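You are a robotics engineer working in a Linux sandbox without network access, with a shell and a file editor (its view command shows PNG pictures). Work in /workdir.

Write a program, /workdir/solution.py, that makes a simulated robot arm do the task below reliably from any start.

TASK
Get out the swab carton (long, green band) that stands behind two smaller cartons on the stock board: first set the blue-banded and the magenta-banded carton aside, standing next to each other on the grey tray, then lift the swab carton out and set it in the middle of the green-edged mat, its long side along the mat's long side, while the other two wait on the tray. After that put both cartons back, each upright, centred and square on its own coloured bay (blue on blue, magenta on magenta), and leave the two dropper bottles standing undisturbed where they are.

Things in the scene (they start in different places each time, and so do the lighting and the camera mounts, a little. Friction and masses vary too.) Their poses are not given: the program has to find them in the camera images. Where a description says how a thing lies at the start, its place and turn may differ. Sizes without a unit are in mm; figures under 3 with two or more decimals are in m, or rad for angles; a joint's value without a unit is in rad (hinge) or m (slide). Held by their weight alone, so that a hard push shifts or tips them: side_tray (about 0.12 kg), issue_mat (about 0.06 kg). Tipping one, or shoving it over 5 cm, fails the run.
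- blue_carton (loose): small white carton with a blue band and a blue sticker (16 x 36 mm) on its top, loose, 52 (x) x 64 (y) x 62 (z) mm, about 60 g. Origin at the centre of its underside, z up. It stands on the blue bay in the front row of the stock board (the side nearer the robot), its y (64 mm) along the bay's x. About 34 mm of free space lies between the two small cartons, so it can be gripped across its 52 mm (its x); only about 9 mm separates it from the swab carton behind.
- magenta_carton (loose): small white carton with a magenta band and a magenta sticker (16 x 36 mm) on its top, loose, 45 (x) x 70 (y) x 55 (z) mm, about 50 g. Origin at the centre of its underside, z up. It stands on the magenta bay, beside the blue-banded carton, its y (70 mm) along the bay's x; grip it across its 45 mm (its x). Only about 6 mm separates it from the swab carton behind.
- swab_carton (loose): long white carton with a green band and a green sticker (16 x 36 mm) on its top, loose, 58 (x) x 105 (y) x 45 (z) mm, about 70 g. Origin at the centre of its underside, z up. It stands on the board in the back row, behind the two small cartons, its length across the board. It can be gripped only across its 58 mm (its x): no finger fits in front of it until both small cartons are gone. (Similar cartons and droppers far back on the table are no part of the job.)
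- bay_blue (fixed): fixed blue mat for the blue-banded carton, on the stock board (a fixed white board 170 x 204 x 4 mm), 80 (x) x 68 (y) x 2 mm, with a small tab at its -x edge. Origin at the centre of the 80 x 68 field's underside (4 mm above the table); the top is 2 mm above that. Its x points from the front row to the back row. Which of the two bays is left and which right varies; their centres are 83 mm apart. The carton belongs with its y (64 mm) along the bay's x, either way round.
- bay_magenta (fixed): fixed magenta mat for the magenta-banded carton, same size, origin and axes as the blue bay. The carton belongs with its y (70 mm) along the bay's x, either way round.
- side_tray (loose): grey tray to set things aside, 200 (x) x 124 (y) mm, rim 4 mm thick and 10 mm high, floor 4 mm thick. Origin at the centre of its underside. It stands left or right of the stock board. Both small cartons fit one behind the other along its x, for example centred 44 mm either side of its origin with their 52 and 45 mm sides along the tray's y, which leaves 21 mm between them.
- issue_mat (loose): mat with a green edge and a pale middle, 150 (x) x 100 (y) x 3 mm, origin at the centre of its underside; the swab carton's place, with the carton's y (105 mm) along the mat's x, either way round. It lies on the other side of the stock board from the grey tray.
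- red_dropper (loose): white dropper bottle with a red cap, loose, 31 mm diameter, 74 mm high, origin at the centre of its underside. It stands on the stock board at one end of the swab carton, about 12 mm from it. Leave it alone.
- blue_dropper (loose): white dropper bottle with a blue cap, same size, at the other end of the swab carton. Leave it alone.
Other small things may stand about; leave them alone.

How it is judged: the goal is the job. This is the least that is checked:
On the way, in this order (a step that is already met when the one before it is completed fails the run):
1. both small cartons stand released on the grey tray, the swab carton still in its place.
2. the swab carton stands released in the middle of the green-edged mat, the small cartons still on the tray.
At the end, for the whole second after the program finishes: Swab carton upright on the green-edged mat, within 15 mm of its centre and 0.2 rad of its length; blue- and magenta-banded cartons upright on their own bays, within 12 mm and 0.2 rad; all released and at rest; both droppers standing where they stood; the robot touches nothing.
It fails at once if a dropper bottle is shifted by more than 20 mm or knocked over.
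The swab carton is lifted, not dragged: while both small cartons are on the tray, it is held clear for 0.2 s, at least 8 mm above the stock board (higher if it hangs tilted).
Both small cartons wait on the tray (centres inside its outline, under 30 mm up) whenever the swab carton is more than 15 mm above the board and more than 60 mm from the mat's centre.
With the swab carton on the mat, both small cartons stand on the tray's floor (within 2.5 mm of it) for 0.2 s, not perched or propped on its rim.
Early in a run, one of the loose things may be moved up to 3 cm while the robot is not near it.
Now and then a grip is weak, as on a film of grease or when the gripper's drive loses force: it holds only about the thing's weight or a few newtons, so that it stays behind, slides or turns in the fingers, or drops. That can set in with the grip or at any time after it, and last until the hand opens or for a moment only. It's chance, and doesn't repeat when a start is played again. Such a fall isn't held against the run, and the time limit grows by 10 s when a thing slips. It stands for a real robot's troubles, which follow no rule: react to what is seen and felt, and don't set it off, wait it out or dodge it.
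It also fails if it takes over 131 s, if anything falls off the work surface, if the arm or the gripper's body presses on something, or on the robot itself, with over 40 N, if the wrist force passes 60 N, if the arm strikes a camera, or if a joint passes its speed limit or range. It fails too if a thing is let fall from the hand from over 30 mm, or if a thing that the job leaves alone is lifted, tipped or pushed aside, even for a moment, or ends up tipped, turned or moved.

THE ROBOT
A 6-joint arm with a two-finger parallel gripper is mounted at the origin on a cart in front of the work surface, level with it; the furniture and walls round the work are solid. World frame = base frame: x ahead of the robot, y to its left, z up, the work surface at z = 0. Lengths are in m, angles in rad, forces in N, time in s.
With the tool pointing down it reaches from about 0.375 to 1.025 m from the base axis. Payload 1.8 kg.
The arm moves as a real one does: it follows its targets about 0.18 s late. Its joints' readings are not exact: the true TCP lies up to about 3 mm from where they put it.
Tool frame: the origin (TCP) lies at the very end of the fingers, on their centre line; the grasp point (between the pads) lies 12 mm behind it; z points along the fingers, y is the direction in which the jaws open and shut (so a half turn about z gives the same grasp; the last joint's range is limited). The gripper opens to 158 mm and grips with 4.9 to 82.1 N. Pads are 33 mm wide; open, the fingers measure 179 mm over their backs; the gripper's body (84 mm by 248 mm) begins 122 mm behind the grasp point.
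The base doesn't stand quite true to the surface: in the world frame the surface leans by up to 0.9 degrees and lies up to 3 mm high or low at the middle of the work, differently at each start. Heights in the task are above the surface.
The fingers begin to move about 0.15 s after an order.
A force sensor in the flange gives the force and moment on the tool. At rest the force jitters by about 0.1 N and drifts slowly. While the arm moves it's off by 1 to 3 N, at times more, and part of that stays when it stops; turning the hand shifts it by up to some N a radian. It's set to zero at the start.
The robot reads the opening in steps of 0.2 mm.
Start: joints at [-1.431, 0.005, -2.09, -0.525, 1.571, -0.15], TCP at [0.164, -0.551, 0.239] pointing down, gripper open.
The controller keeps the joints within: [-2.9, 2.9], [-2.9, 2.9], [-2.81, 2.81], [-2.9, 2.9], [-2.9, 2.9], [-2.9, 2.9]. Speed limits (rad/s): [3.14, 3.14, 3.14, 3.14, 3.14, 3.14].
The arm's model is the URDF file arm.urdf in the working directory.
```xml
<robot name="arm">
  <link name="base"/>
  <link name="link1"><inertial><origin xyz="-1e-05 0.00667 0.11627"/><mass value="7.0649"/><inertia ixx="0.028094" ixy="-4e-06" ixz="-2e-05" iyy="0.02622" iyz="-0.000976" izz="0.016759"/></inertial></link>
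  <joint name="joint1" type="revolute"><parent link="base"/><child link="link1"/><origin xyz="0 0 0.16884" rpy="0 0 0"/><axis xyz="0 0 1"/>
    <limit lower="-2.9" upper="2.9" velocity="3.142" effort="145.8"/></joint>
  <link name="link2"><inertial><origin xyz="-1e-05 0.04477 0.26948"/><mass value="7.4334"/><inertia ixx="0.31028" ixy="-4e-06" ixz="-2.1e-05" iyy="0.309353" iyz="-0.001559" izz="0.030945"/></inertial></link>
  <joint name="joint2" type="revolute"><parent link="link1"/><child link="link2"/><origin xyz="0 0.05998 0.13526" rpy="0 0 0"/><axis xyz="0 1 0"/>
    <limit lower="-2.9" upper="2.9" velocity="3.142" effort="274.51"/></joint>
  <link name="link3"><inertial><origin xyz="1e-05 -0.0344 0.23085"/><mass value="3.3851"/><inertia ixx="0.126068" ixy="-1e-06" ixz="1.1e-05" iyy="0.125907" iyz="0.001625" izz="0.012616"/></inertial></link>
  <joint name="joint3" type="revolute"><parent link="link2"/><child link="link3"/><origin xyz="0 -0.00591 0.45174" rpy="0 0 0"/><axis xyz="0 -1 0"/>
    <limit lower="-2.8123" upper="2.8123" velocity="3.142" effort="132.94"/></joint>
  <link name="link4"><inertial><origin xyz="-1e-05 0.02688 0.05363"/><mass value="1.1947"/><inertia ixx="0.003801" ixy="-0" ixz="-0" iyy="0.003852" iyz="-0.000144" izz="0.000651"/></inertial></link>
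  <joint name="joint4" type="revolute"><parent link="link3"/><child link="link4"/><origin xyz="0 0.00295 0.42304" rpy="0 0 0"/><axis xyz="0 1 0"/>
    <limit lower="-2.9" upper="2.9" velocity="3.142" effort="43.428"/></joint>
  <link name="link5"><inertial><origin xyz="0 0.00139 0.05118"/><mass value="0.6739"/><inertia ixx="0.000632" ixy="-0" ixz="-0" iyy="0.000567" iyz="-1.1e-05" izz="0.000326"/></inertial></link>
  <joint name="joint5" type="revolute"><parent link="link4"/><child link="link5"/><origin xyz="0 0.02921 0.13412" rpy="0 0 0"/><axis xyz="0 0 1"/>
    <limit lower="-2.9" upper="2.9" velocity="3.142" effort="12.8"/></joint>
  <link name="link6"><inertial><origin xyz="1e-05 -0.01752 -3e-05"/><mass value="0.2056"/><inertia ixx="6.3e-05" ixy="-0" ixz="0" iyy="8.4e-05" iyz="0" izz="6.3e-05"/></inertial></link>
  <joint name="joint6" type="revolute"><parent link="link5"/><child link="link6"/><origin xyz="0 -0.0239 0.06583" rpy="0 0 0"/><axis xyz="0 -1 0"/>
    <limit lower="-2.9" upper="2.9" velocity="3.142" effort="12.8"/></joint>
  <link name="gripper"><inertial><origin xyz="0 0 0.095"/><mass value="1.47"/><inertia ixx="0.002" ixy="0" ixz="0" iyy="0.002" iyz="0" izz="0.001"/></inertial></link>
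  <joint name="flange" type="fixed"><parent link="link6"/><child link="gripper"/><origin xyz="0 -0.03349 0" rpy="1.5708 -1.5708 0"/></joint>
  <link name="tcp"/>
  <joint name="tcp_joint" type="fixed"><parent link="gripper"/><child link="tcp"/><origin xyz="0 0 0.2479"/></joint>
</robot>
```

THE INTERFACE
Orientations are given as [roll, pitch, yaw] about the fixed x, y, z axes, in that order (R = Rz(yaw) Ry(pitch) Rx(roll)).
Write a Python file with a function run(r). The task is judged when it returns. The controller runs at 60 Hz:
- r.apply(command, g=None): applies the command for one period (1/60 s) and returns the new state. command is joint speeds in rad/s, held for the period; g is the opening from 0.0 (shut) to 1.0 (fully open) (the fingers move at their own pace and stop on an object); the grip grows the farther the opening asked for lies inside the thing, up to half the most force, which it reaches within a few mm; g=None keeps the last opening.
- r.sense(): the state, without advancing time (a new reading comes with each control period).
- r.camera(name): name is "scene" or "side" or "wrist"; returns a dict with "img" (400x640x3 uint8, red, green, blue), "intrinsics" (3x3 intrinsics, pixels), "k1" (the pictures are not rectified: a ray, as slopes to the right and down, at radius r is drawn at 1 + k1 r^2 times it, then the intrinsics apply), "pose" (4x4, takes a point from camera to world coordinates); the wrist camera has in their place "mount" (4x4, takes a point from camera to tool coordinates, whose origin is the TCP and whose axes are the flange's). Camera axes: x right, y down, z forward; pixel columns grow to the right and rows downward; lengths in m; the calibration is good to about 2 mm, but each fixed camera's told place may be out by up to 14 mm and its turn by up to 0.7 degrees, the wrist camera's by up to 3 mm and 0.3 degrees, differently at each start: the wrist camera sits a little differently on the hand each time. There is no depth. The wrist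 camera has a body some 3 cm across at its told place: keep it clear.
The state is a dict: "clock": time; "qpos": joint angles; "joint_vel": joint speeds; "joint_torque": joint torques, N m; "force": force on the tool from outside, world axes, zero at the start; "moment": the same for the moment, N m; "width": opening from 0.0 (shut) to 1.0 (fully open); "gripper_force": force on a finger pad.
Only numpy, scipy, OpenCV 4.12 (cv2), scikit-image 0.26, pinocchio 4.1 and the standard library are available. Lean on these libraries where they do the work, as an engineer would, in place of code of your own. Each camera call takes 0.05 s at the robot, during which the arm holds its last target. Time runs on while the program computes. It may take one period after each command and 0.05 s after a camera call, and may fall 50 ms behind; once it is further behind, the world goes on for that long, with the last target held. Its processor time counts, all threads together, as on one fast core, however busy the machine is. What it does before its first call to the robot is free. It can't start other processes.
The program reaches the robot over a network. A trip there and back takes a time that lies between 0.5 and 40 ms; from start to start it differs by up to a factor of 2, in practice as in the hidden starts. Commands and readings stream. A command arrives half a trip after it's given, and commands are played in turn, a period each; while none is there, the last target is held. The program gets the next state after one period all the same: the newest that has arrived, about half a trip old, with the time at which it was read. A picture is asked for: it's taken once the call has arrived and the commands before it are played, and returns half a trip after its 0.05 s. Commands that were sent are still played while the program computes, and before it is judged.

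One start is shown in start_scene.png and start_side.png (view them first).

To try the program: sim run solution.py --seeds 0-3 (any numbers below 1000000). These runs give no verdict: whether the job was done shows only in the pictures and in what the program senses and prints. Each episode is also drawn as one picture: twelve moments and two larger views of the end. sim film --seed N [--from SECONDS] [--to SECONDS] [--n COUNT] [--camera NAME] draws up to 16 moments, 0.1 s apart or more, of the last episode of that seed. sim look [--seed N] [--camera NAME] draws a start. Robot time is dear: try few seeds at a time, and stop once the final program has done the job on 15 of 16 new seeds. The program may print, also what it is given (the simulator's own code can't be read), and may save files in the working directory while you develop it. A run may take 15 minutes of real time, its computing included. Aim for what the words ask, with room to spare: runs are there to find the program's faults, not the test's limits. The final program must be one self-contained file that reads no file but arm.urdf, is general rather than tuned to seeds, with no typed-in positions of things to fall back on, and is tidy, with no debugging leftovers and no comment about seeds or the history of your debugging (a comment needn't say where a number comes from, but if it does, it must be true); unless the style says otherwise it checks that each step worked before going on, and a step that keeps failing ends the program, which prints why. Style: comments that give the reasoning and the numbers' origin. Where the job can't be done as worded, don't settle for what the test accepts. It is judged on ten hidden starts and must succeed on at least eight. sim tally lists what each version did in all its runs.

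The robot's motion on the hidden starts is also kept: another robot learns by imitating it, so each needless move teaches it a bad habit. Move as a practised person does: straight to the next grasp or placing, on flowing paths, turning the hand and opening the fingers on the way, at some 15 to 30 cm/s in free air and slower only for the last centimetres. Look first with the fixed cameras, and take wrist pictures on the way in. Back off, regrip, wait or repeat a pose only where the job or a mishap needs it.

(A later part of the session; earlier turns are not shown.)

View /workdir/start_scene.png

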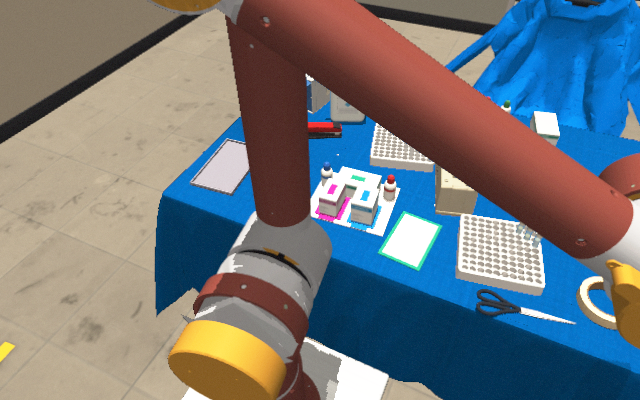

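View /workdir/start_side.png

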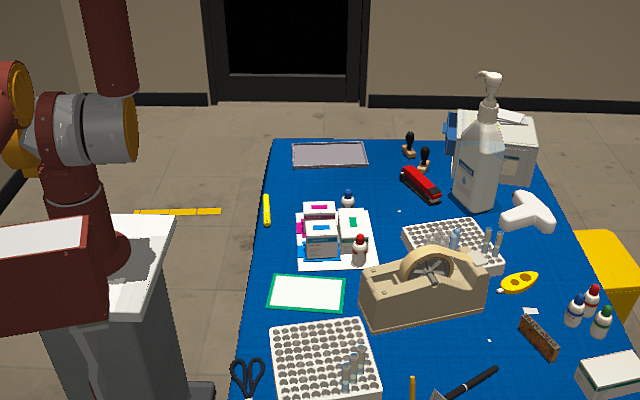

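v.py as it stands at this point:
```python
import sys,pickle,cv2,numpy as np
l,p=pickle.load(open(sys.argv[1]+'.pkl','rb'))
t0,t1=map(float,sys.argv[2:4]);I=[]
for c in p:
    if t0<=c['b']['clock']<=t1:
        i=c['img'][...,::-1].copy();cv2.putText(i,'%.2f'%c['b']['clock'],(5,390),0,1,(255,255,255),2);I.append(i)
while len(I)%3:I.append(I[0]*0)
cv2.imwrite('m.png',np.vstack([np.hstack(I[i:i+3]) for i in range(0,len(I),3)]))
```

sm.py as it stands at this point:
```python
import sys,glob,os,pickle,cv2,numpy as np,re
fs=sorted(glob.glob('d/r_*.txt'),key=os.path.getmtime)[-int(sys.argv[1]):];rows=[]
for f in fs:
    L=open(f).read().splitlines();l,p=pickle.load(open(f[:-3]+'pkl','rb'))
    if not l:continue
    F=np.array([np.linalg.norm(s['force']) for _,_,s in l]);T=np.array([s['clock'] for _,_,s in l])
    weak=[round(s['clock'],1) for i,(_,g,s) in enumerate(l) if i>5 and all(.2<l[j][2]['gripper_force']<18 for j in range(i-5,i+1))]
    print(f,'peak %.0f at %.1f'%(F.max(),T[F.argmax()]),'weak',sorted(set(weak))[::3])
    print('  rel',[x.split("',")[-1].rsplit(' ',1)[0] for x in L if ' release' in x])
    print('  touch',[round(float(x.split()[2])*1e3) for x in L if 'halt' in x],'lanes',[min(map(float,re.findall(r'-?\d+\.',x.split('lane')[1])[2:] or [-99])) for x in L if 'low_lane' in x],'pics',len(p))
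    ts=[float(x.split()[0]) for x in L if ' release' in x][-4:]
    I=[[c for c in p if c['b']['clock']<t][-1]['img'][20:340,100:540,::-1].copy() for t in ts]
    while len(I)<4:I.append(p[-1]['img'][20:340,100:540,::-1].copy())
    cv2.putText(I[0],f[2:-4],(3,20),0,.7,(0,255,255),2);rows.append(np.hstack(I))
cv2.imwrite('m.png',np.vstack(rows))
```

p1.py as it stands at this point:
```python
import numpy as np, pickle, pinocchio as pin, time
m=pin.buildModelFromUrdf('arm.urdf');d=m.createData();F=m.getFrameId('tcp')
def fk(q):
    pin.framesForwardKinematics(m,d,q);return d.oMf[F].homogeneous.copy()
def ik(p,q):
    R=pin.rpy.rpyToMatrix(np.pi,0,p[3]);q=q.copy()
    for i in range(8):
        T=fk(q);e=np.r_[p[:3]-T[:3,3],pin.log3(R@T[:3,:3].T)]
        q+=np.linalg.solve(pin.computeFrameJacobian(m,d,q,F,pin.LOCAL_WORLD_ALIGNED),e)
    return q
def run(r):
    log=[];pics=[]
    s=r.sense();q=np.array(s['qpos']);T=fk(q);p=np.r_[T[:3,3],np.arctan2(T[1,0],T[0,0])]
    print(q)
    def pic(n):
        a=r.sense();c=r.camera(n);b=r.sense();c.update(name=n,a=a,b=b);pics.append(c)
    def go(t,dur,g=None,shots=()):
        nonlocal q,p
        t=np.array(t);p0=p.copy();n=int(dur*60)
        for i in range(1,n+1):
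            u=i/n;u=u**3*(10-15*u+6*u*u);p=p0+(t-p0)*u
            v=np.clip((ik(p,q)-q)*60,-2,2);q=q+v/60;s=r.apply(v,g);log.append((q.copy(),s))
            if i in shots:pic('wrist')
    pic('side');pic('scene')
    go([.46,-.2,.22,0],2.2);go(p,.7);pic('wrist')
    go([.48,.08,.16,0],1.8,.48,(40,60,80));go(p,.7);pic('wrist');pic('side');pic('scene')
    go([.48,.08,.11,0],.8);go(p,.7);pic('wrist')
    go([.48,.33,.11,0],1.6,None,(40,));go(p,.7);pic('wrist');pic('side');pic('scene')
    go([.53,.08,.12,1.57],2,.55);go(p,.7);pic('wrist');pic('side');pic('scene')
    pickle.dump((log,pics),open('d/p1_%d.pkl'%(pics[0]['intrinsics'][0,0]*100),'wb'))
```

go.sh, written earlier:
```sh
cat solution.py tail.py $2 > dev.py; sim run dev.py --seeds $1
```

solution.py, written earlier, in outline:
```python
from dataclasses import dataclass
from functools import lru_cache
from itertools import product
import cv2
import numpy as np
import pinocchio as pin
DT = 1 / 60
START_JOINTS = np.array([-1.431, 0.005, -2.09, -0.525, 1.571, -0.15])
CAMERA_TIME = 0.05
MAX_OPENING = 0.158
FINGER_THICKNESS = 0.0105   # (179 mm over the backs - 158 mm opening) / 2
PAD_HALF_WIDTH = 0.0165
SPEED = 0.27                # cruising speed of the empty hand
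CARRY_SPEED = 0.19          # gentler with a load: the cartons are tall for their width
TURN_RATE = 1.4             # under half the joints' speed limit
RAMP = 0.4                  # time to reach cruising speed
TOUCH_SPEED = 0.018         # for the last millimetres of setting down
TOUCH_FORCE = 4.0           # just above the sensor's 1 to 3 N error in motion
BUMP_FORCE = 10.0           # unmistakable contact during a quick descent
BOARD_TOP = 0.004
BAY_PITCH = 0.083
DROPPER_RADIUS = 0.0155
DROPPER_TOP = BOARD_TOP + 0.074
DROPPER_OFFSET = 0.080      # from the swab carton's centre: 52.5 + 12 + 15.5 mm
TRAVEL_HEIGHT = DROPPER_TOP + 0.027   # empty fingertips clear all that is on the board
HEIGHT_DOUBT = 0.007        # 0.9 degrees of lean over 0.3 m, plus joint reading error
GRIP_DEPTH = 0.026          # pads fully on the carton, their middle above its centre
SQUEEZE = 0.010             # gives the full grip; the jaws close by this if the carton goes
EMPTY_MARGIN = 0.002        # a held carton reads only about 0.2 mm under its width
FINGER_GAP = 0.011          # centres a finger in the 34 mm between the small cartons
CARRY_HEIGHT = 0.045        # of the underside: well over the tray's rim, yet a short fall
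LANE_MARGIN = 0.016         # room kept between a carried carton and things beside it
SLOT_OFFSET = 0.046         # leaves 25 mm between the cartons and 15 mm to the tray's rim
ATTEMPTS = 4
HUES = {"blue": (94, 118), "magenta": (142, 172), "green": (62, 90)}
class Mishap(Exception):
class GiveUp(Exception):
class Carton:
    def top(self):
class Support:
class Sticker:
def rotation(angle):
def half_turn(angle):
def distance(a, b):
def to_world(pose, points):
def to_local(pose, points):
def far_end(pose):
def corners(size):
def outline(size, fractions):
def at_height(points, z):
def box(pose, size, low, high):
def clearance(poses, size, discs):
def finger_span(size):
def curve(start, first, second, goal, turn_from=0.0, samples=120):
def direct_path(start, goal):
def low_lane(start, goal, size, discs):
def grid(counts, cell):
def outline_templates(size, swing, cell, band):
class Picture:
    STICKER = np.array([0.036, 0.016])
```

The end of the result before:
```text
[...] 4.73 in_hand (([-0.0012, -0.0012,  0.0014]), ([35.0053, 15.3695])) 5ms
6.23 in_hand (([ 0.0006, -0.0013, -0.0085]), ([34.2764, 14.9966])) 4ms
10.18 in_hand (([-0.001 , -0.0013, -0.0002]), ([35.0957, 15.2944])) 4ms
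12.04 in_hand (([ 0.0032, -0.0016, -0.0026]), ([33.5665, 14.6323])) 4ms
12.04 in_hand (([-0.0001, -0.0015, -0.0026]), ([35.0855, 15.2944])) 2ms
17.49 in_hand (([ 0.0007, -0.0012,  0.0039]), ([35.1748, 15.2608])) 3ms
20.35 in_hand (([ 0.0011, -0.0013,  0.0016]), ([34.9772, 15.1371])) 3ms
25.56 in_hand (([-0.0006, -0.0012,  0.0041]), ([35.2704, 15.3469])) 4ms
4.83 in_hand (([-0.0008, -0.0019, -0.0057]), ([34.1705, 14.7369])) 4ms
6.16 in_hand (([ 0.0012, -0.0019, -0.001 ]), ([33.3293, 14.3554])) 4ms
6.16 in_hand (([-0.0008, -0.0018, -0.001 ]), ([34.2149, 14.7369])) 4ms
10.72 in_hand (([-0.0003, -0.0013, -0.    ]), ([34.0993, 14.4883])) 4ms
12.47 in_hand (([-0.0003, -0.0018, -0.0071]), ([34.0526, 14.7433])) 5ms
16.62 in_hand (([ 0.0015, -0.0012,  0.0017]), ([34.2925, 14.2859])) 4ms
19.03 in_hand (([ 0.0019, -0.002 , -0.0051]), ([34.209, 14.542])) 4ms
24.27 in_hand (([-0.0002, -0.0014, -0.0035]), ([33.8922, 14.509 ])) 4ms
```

```bash
cd /workdir; python3 v.py d/r_2189764 26.3 30; cp m.png m0.png; python3 v.py d/r_2189785 27.6 30; python3 -c "
import cv2,numpy as np;cv2.imwrite('m0.png',np.vstack([cv2.imread('m0.png'),cv2.imread('m.png')]))"; sh go.sh 100-107 | grep -v drawn; python3 sm.py 8
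```

View /workdir/m0.png

View /workdir/m.png

```text
seed 100: ran (37.99 s, 0.5 s of it while the program computed)
  peaks (forces smoothed over 0.04 s; joint_speed as a share of its limit): {'wrist_N': 9.99, 'joint_speed': 0.28}
  printed:
    Done: the swab carton is on the mat and both small cartons are on their bays.
    d/r_2191174
seed 101: ran (37.12 s, 0.41 s of it while the program computed)
  peaks (forces smoothed over 0.04 s; joint_speed as a share of its limit): {'wrist_N': 11.48, 'joint_speed': 0.43}
  printed:
    Done: the swab carton is on the mat and both small cartons are on their bays.
    d/r_2190928
seed 102: ran (38.83 s, 0.62 s of it while the program computed)
  peaks (forces smoothed over 0.04 s; joint_speed as a share of its limit): {'wrist_N': 14.47, 'joint_speed': 0.29}
  printed:
    10.8 s, magenta carton: slipped out of the fingers
    Done: the swab carton is on the mat and both small cartons are on their bays.
    d/r_2190968
seed 103: ran (39.87 s, 0.43 s of it while the program computed)
  peaks (forces smoothed over 0.04 s; joint_speed as a share of its limit): {'wrist_N': 16.87, 'joint_speed': 0.32}
  printed:
    Done: the swab carton is on the mat and both small cartons are on their bays.
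    d/r_2190959
seed 104: ran (36.88 s, 0.44 s of it while the program computed)
  peaks (forces smoothed over 0.04 s; joint_speed as a share of its limit): {'wrist_N': 12.16, 'joint_speed': 0.42}
  printed:
    Done: the swab carton is on the mat and both small cartons are on their bays.
    d/r_2191361
seed 105: ran (39.12 s, 0.44 s of it while the program computed)
  peaks (forces smoothed over 0.04 s; joint_speed as a share of its limit): {'wrist_N': 15.82, 'joint_speed': 0.4}
  printed:
    Done: the swab carton is on the mat and both small cartons are on their bays.
    d/r_2191653
seed 106: ran (35.53 s, 0.42 s of it while the program computed)
  peaks (forces smoothed over 0.04 s; joint_speed as a share of its limit): {'wrist_N': 14.86, 'joint_speed': 0.32}
  printed:
    Done: the swab carton is on the mat and both small cartons are on their bays.
    d/r_2191416
seed 107: ran (40.28 s, 0.56 s of it while the program computed)
  peaks (forces smoothed over 0.04 s; joint_speed as a share of its limit): {'wrist_N': 14.07, 'joint_speed': 0.44}
  printed:
    11.5 s, blue carton: slipped out of the fingers
    Done: the swab carton is on the mat and both small cartons are on their bays.
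    d/r_2191697
8 run
d/r_2190928.txt peak 15 at 29.0 weak []
  rel [' ([45.5, -1.7]), -0.003)', ' ([-45.5,  -2.2]), 0.011)', ' ([ 0.5, -1. ]), 0.005)', ' ([ 0.5, -0.5]), -0.002)', ' ([ 0.9, -0.2]), -0.003)']
  touch [33, 38, 24, 46, 37] lanes [18.0, 24.0, 22.0, 19.0, 21.0] pics 23
d/r_2190959.txt peak 23 at 31.0 weak []
  rel [' ([-46.1,  -0.9]), -0.002)', ' ([45.9, -0.8]), -0.003)', ' ([-0.1,  1.7]), 0.011)', ' ([1.4, 3.6]), 0.001)', ' ([-1.1,  0.1]), -0.0)']
  touch [34, 40, 23, 44, 36] lanes [27.0, 23.0, 15.0, 32.0, 24.0] pics 23
d/r_2190968.txt peak 21 at 36.6 weak [10.5, 10.8]
  rel [' ([46.9,  1.3]), 0.014)', ' ([-44.2,   1.6]), -0.003)', ' ([0.6, 0. ]), 0.003)', ' ([0.8, 0.4]), 0.0)', ' ([ 0.9, -0.1]), 0.007)']
  touch [40, 60, 30, 26, 38, 45] lanes [18.0, 19.0, 17.0, 23.0, 37.0, 16.0] pics 26
d/r_2191174.txt peak 16 at 14.8 weak [5.3]
  rel [' ([-47.9,   1.3]), 0.007)', ' ([46.6,  2.3]), 0.01)', ' ([-1.5, -0.7]), -0.001)', ' ([-1.1, -0.3]), 0.001)', ' ([-1.1, -0.5]), 0.003)']
  touch [39, 41, 23, 42, 36] lanes [14.0, 17.0, 18.0, 22.0, 19.0] pics 23
d/r_2191361.txt peak 17 at 29.0 weak []
  rel [' ([-45.2,  -0.1]), -0.004)', ' ([47. , -0.8]), -0.004)', ' ([-1. , -0.6]), 0.005)', ' ([-2.2, -0.3]), -0.003)', ' ([-1.9, -0.5]), -0.001)']
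  touch [42, 37, 22, 33, 42] lanes [22.0, 25.0, 26.0, 19.0, 23.0] pics 23
d/r_2191416.txt peak 19 at 13.7 weak []
  rel [' ([-46.9,   1. ]), -0.004)', ' ([45.2, -0.5]), -0.002)', ' ([-0.1,  0.5]), -0.001)', ' ([0.2, 0. ]), 0.001)', ' ([-1. , -0.1]), -0.003)']
  touch [33, 39, 24, 45, 37] lanes [16.0, 19.0, 23.0, 18.0, 17.0] pics 23
d/r_2191653.txt peak 24 at 36.9 weak []
  rel [' ([46.5,  1. ]), 0.003)', ' ([-46.5,   1.5]), -0.001)', ' ([ 0.7, -2.7]), 0.003)', ' ([1.4, 0.1]), 0.0)', ' ([1. , 0.4]), 0.002)']
  touch [33, 37, 22, 43, 37] lanes [26.0, 30.0, 20.0, 34.0, 8.0] pics 23
d/r_2191697.txt peak 17 at 38.1 weak [11.2, 11.5]
  rel [' ([46.4, -0.2]), -0.001)', ' ([-45.4,  -1.2]), -0.003)', ' ([-0.1,  0.5]), 0.002)', ' ([ 1.1, -0.2]), 0.006)', ' ([1.3, 0.1]), -0.001)']
  touch [33, 69, 38, 25, 44, 37] lanes [19.0, 22.0, 23.0, 24.0, 18.0, 16.0] pics 26
```

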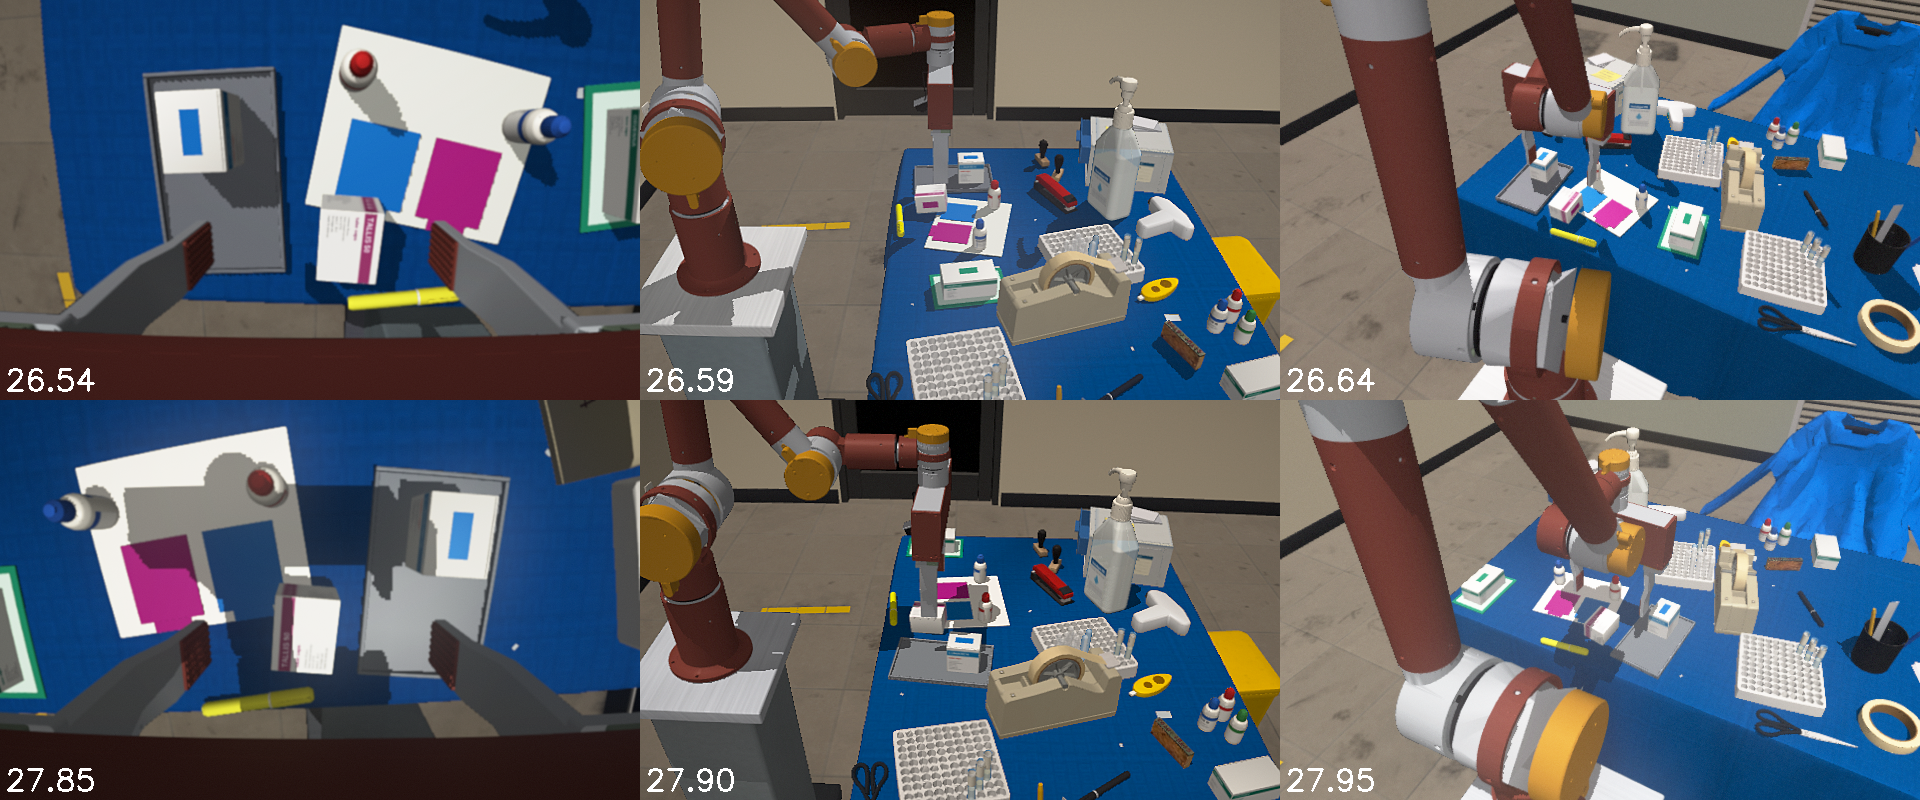

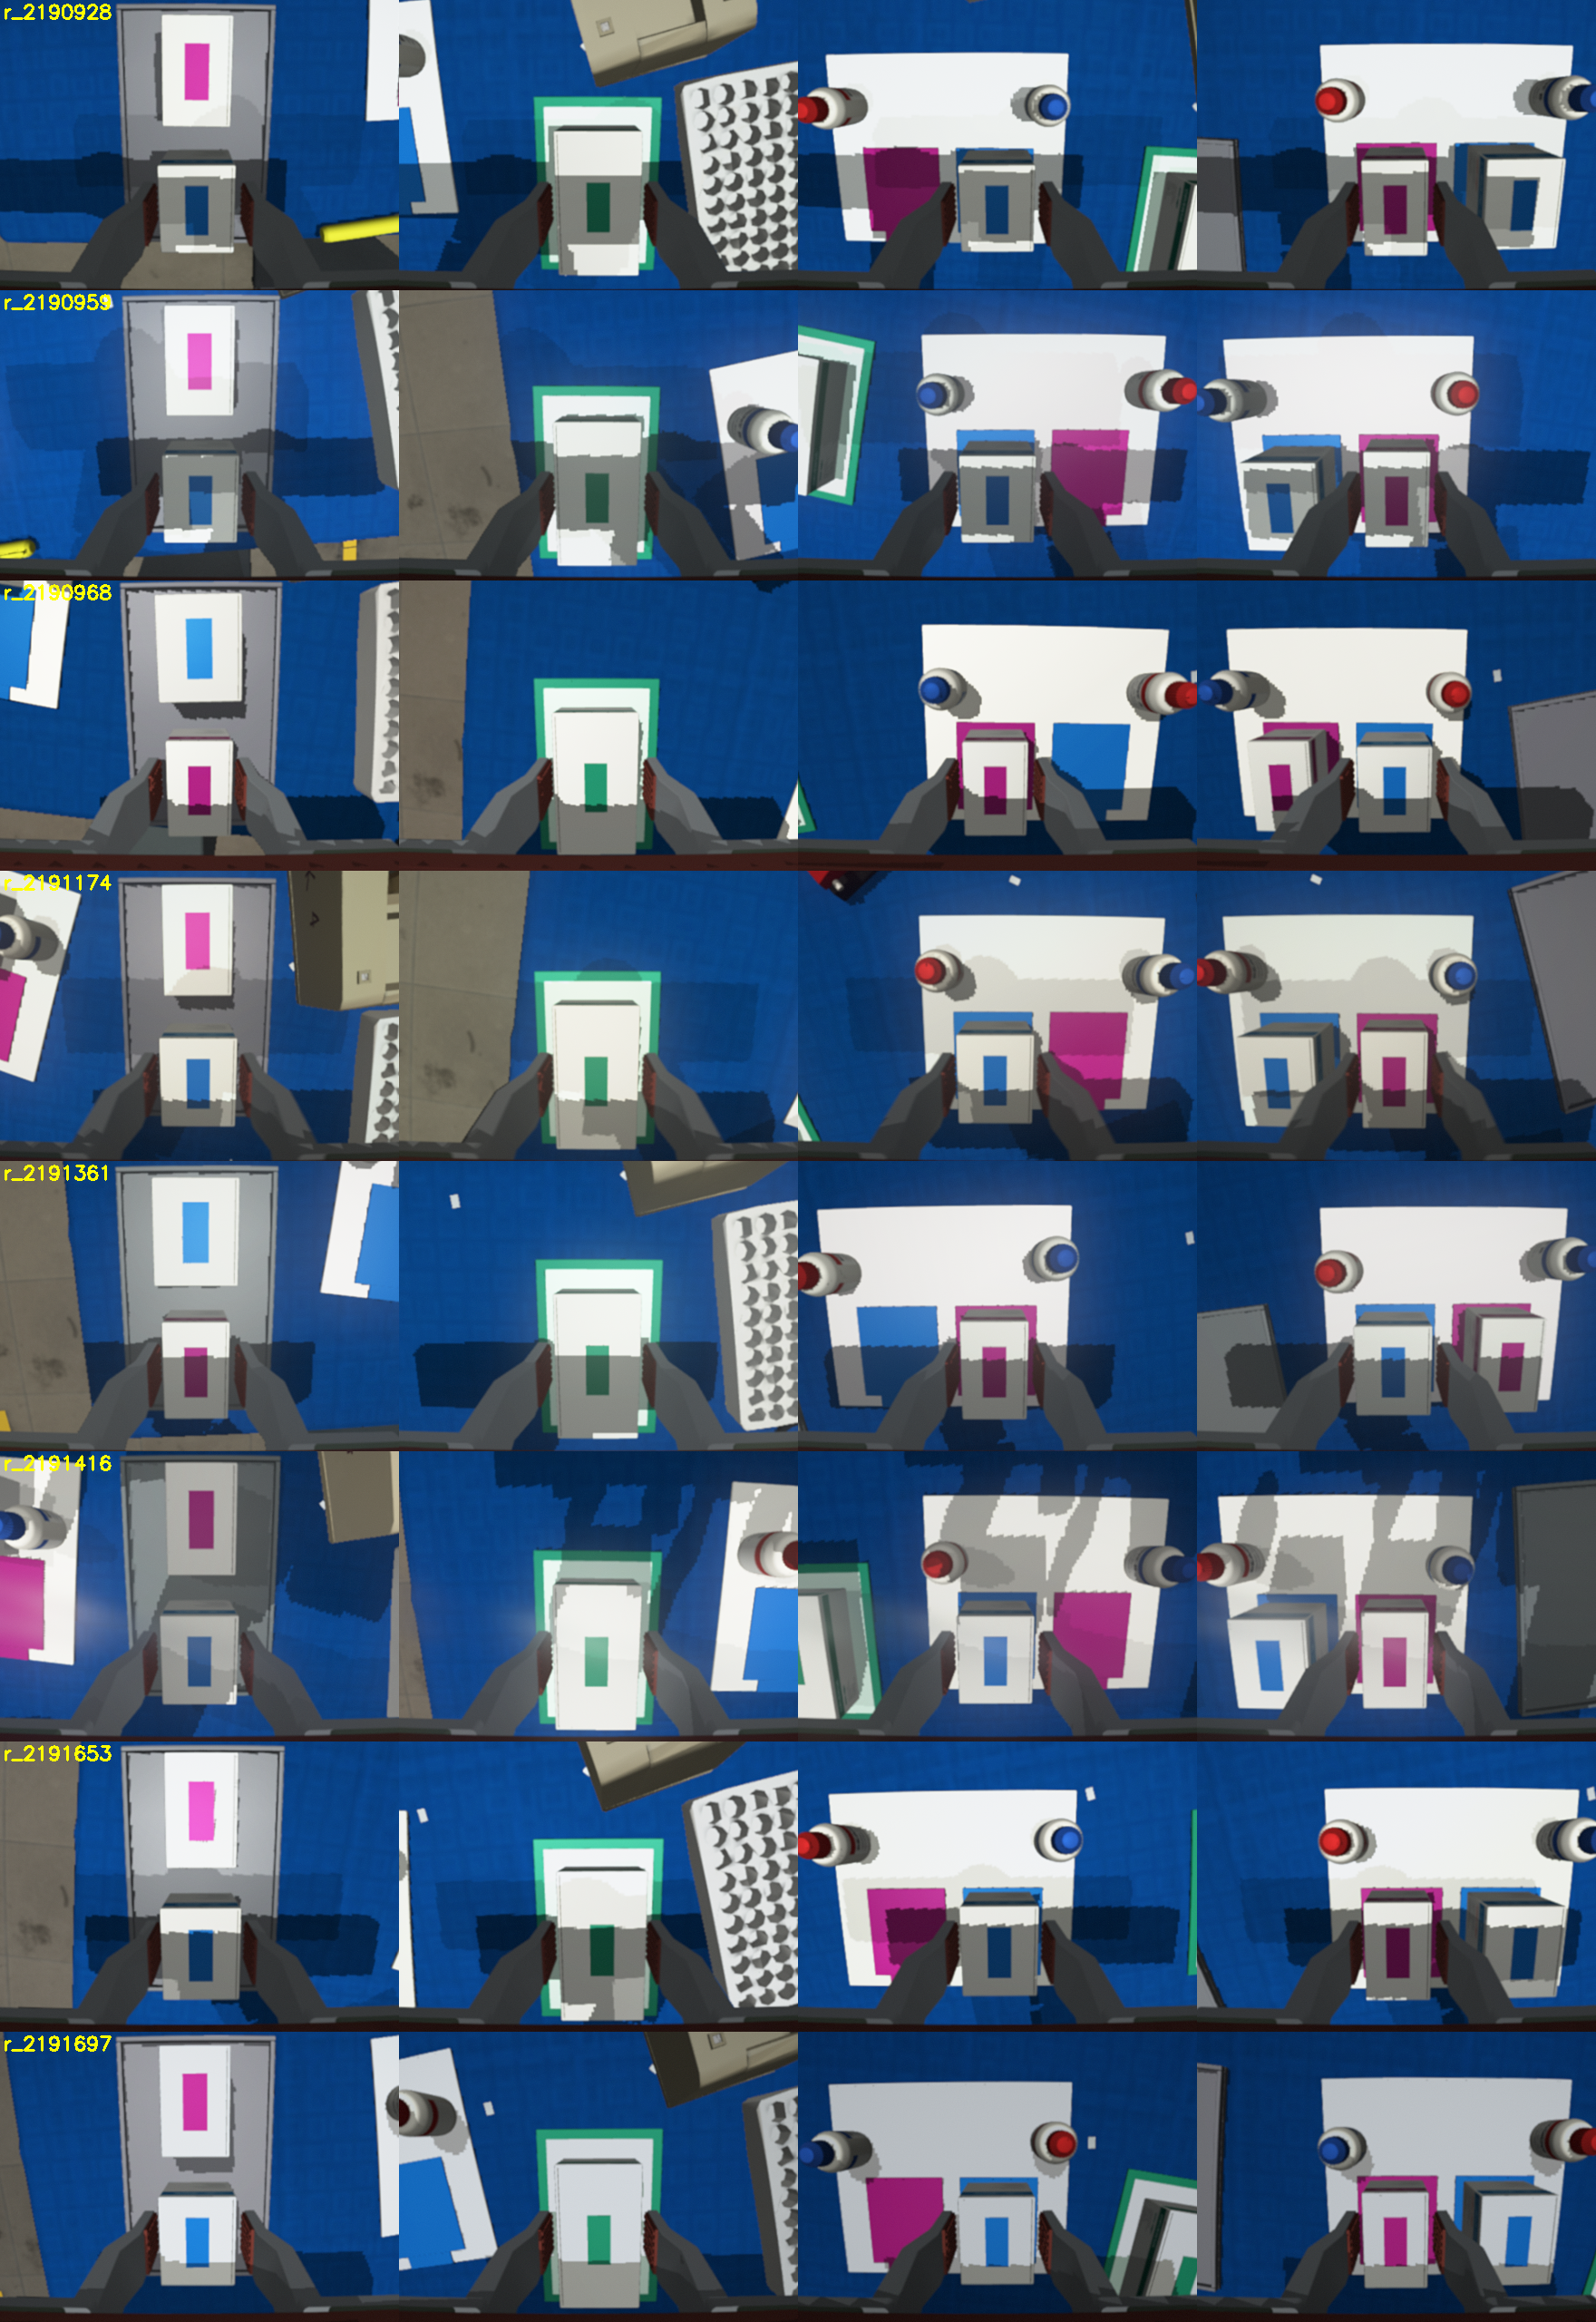

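```bash
cd /workdir; grep -E "magenta bay', \(" d/r_2190959.txt; grep "sticker ('magenta" d/r_2190959.txt | sed -n '3,4p;$p';  grep "sticker ('blue', (" d/r_2190959.txt | sed -n '3,8p;$p'; cat > t7.py <<'E'
from solution import *
import pickle,glob,re,os,sys
from p1 import fk
for f in sorted(glob.glob('d/r_*.pkl'),key=os.path.getmtime)[-int(sys.argv[1]):]:
    l,p=pickle.load(open(f,'rb'));L=open(f[:-3]+'txt').read().splitlines();sat={};cl=[]
    for c in p[2:]:
        if c['name']!='wrist':continue
        P=Picture(c,fk(c['a']['qpos']))
        cl.append(np.percentile(P.hsv[:300,:,1][cv2.erode(P.mask('blue'),None,iterations=3)[:300]>0],1))
        for x in L:
            m=re.match(r"([\d.]+) sticker \('(\w+)', \(\((\[.*?\])",x)
            if m and abs(float(m[1])-c['b']['clock'])<.011:
                u=P.project(np.array([[*eval(m[3])[:2],dict(blue=.068,magenta=.061,green=.049)[m[2]]]]))[0].astype(int)
                if c['b']['gripper_force']<1:sat.setdefault(m[2],[]).append(P.hsv[u[1],u[0]])
    print(f,{k:(int(np.min(v,0)[1]),int(np.min(v,0)[0]),int(np.max(v,0)[0])) for k,v in sat.items()},'cloth',min(cl))
E
python3 t7.py 22
```

```text
6.91 rectangle ('magenta bay', ([0.4808, 0.214 , 3.2916])) 2ms
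13.92 rectangle ('magenta bay', ([0.4798, 0.2145, 3.2908])) 2ms
31.24 rectangle ('magenta bay', ([0.4816, 0.2185, 3.2895])) 4ms
38.28 release ('magenta carton', 'magenta bay', ([-1.1,  0.1]), -0.0) 79ms
3.89 sticker ('magenta', (([0.4812, 0.2154, 0.1237]), ([34.9503, 15.2415]))) 3ms
4.96 sticker ('magenta', (([0.4825, 0.2135, 0.1251]), ([34.5399, 15.1824]))) 3ms
37.92 sticker ('magenta', (([0.4828, 0.2186, 0.1476]), ([34.8992, 15.225 ]))) 3ms
3.89 sticker ('blue', (([0.4677, 0.2991, 0.1368]), ([34.8226, 15.1195]))) 0ms
4.96 sticker ('blue', (([0.4684, 0.299 , 0.1388]), ([34.8159, 15.2834]))) 2ms
10.51 sticker ('blue', (([0.4682, 0.3001, 0.1297]), ([35.238 , 15.4899]))) 3ms
11.56 sticker ('blue', (([0.4689, 0.2981, 0.1271]), ([34.9026, 15.4692]))) 0ms
13.92 sticker ('blue', (([ 0.4321,  0.0026, -0.0297]), ([34.8719, 15.396 ]))) 3ms
15.47 sticker ('blue', (([ 0.428 , -0.0545, -0.0697]), ([34.8844, 15.3168]))) 0ms
36.43 sticker ('blue', (([0.4675, 0.2966, 0.1531]), ([34.7593, 15.2142]))) 1ms
d/r_2174757.pkl {'magenta': (159, 156, 161), 'blue': (204, 102, 105), 'green': (153, 79, 81)} cloth 196.0
d/r_2174827.pkl {'magenta': (148, 157, 160), 'green': (152, 80, 80), 'blue': (228, 105, 105)} cloth 182.0
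d/r_2175104.pkl {'blue': (184, 99, 105), 'green': (167, 80, 81), 'magenta': (194, 159, 159)} cloth 185.0
d/r_2175177.pkl {'magenta': (170, 158, 161), 'blue': (219, 105, 106), 'green': (163, 79, 81)} cloth 214.0
d/r_2182626.pkl {'magenta': (180, 160, 160), 'blue': (218, 103, 104), 'green': (152, 79, 79)} cloth 219.0
d/r_2182683.pkl {'magenta': (159, 160, 160), 'blue': (180, 105, 106), 'green': (132, 80, 80)} cloth 149.0
d/r_2182772.pkl {'blue': (225, 105, 105), 'green': (190, 80, 80), 'magenta': (207, 160, 160)} cloth 223.0
d/r_2183232.pkl {'magenta': (175, 160, 162), 'green': (160, 78, 79), 'blue': (210, 103, 105)} cloth 194.0
d/r_2184650.pkl {'blue': (219, 104, 105), 'green': (190, 80, 80), 'magenta': (209, 160, 160)} cloth 204.0
d/r_2184659.pkl {'magenta': (128, 155, 160), 'blue': (181, 105, 106), 'green': (116, 79, 81)} cloth 157.0
d/r_2184729.pkl {'magenta': (160, 156, 159), 'blue': (216, 103, 106), 'green': (153, 80, 82)} cloth 205.0
d/r_2184751.pkl {'magenta': (175, 160, 162), 'green': (161, 78, 79), 'blue': (212, 103, 105)} cloth 195.0
d/r_2189764.pkl {'blue': (218, 104, 105), 'green': (190, 80, 81), 'magenta': (207, 160, 160)} cloth 219.0
d/r_2189785.pkl {'magenta': (146, 160, 162), 'blue': (151, 103, 106), 'green': (96, 76, 80)} cloth 128.0
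d/r_2190928.pkl {'magenta': (179, 158, 160), 'blue': (221, 104, 106), 'green': (171, 80, 81)} cloth 206.0
d/r_2190959.pkl {'magenta': (123, 156, 159), 'blue': (165, 103, 107), 'green': (121, 78, 80)} cloth 146.0
d/r_2190968.pkl {'magenta': (198, 159, 160), 'blue': (196, 102, 105), 'green': (161, 80, 81)} cloth 195.0
d/r_2191174.pkl {'magenta': (151, 160, 162), 'blue': (164, 104, 105), 'green': (136, 77, 78)} cloth 152.0
d/r_2191361.pkl {'magenta': (129, 159, 161), 'blue': (154, 103, 107), 'green': (107, 79, 80)} cloth 138.0
d/r_2191416.pkl {'magenta': (104, 160, 162), 'blue': (121, 105, 108), 'green': (104, 78, 80)} cloth 113.0
d/r_2191653.pkl {'magenta': (151, 156, 160), 'green': (149, 80, 82), 'blue': (73, 101, 106)} cloth 213.0
d/r_2191697.pkl {'magenta': (188, 158, 159), 'blue': (219, 104, 105), 'green': (184, 79, 80)} cloth 218.0
```

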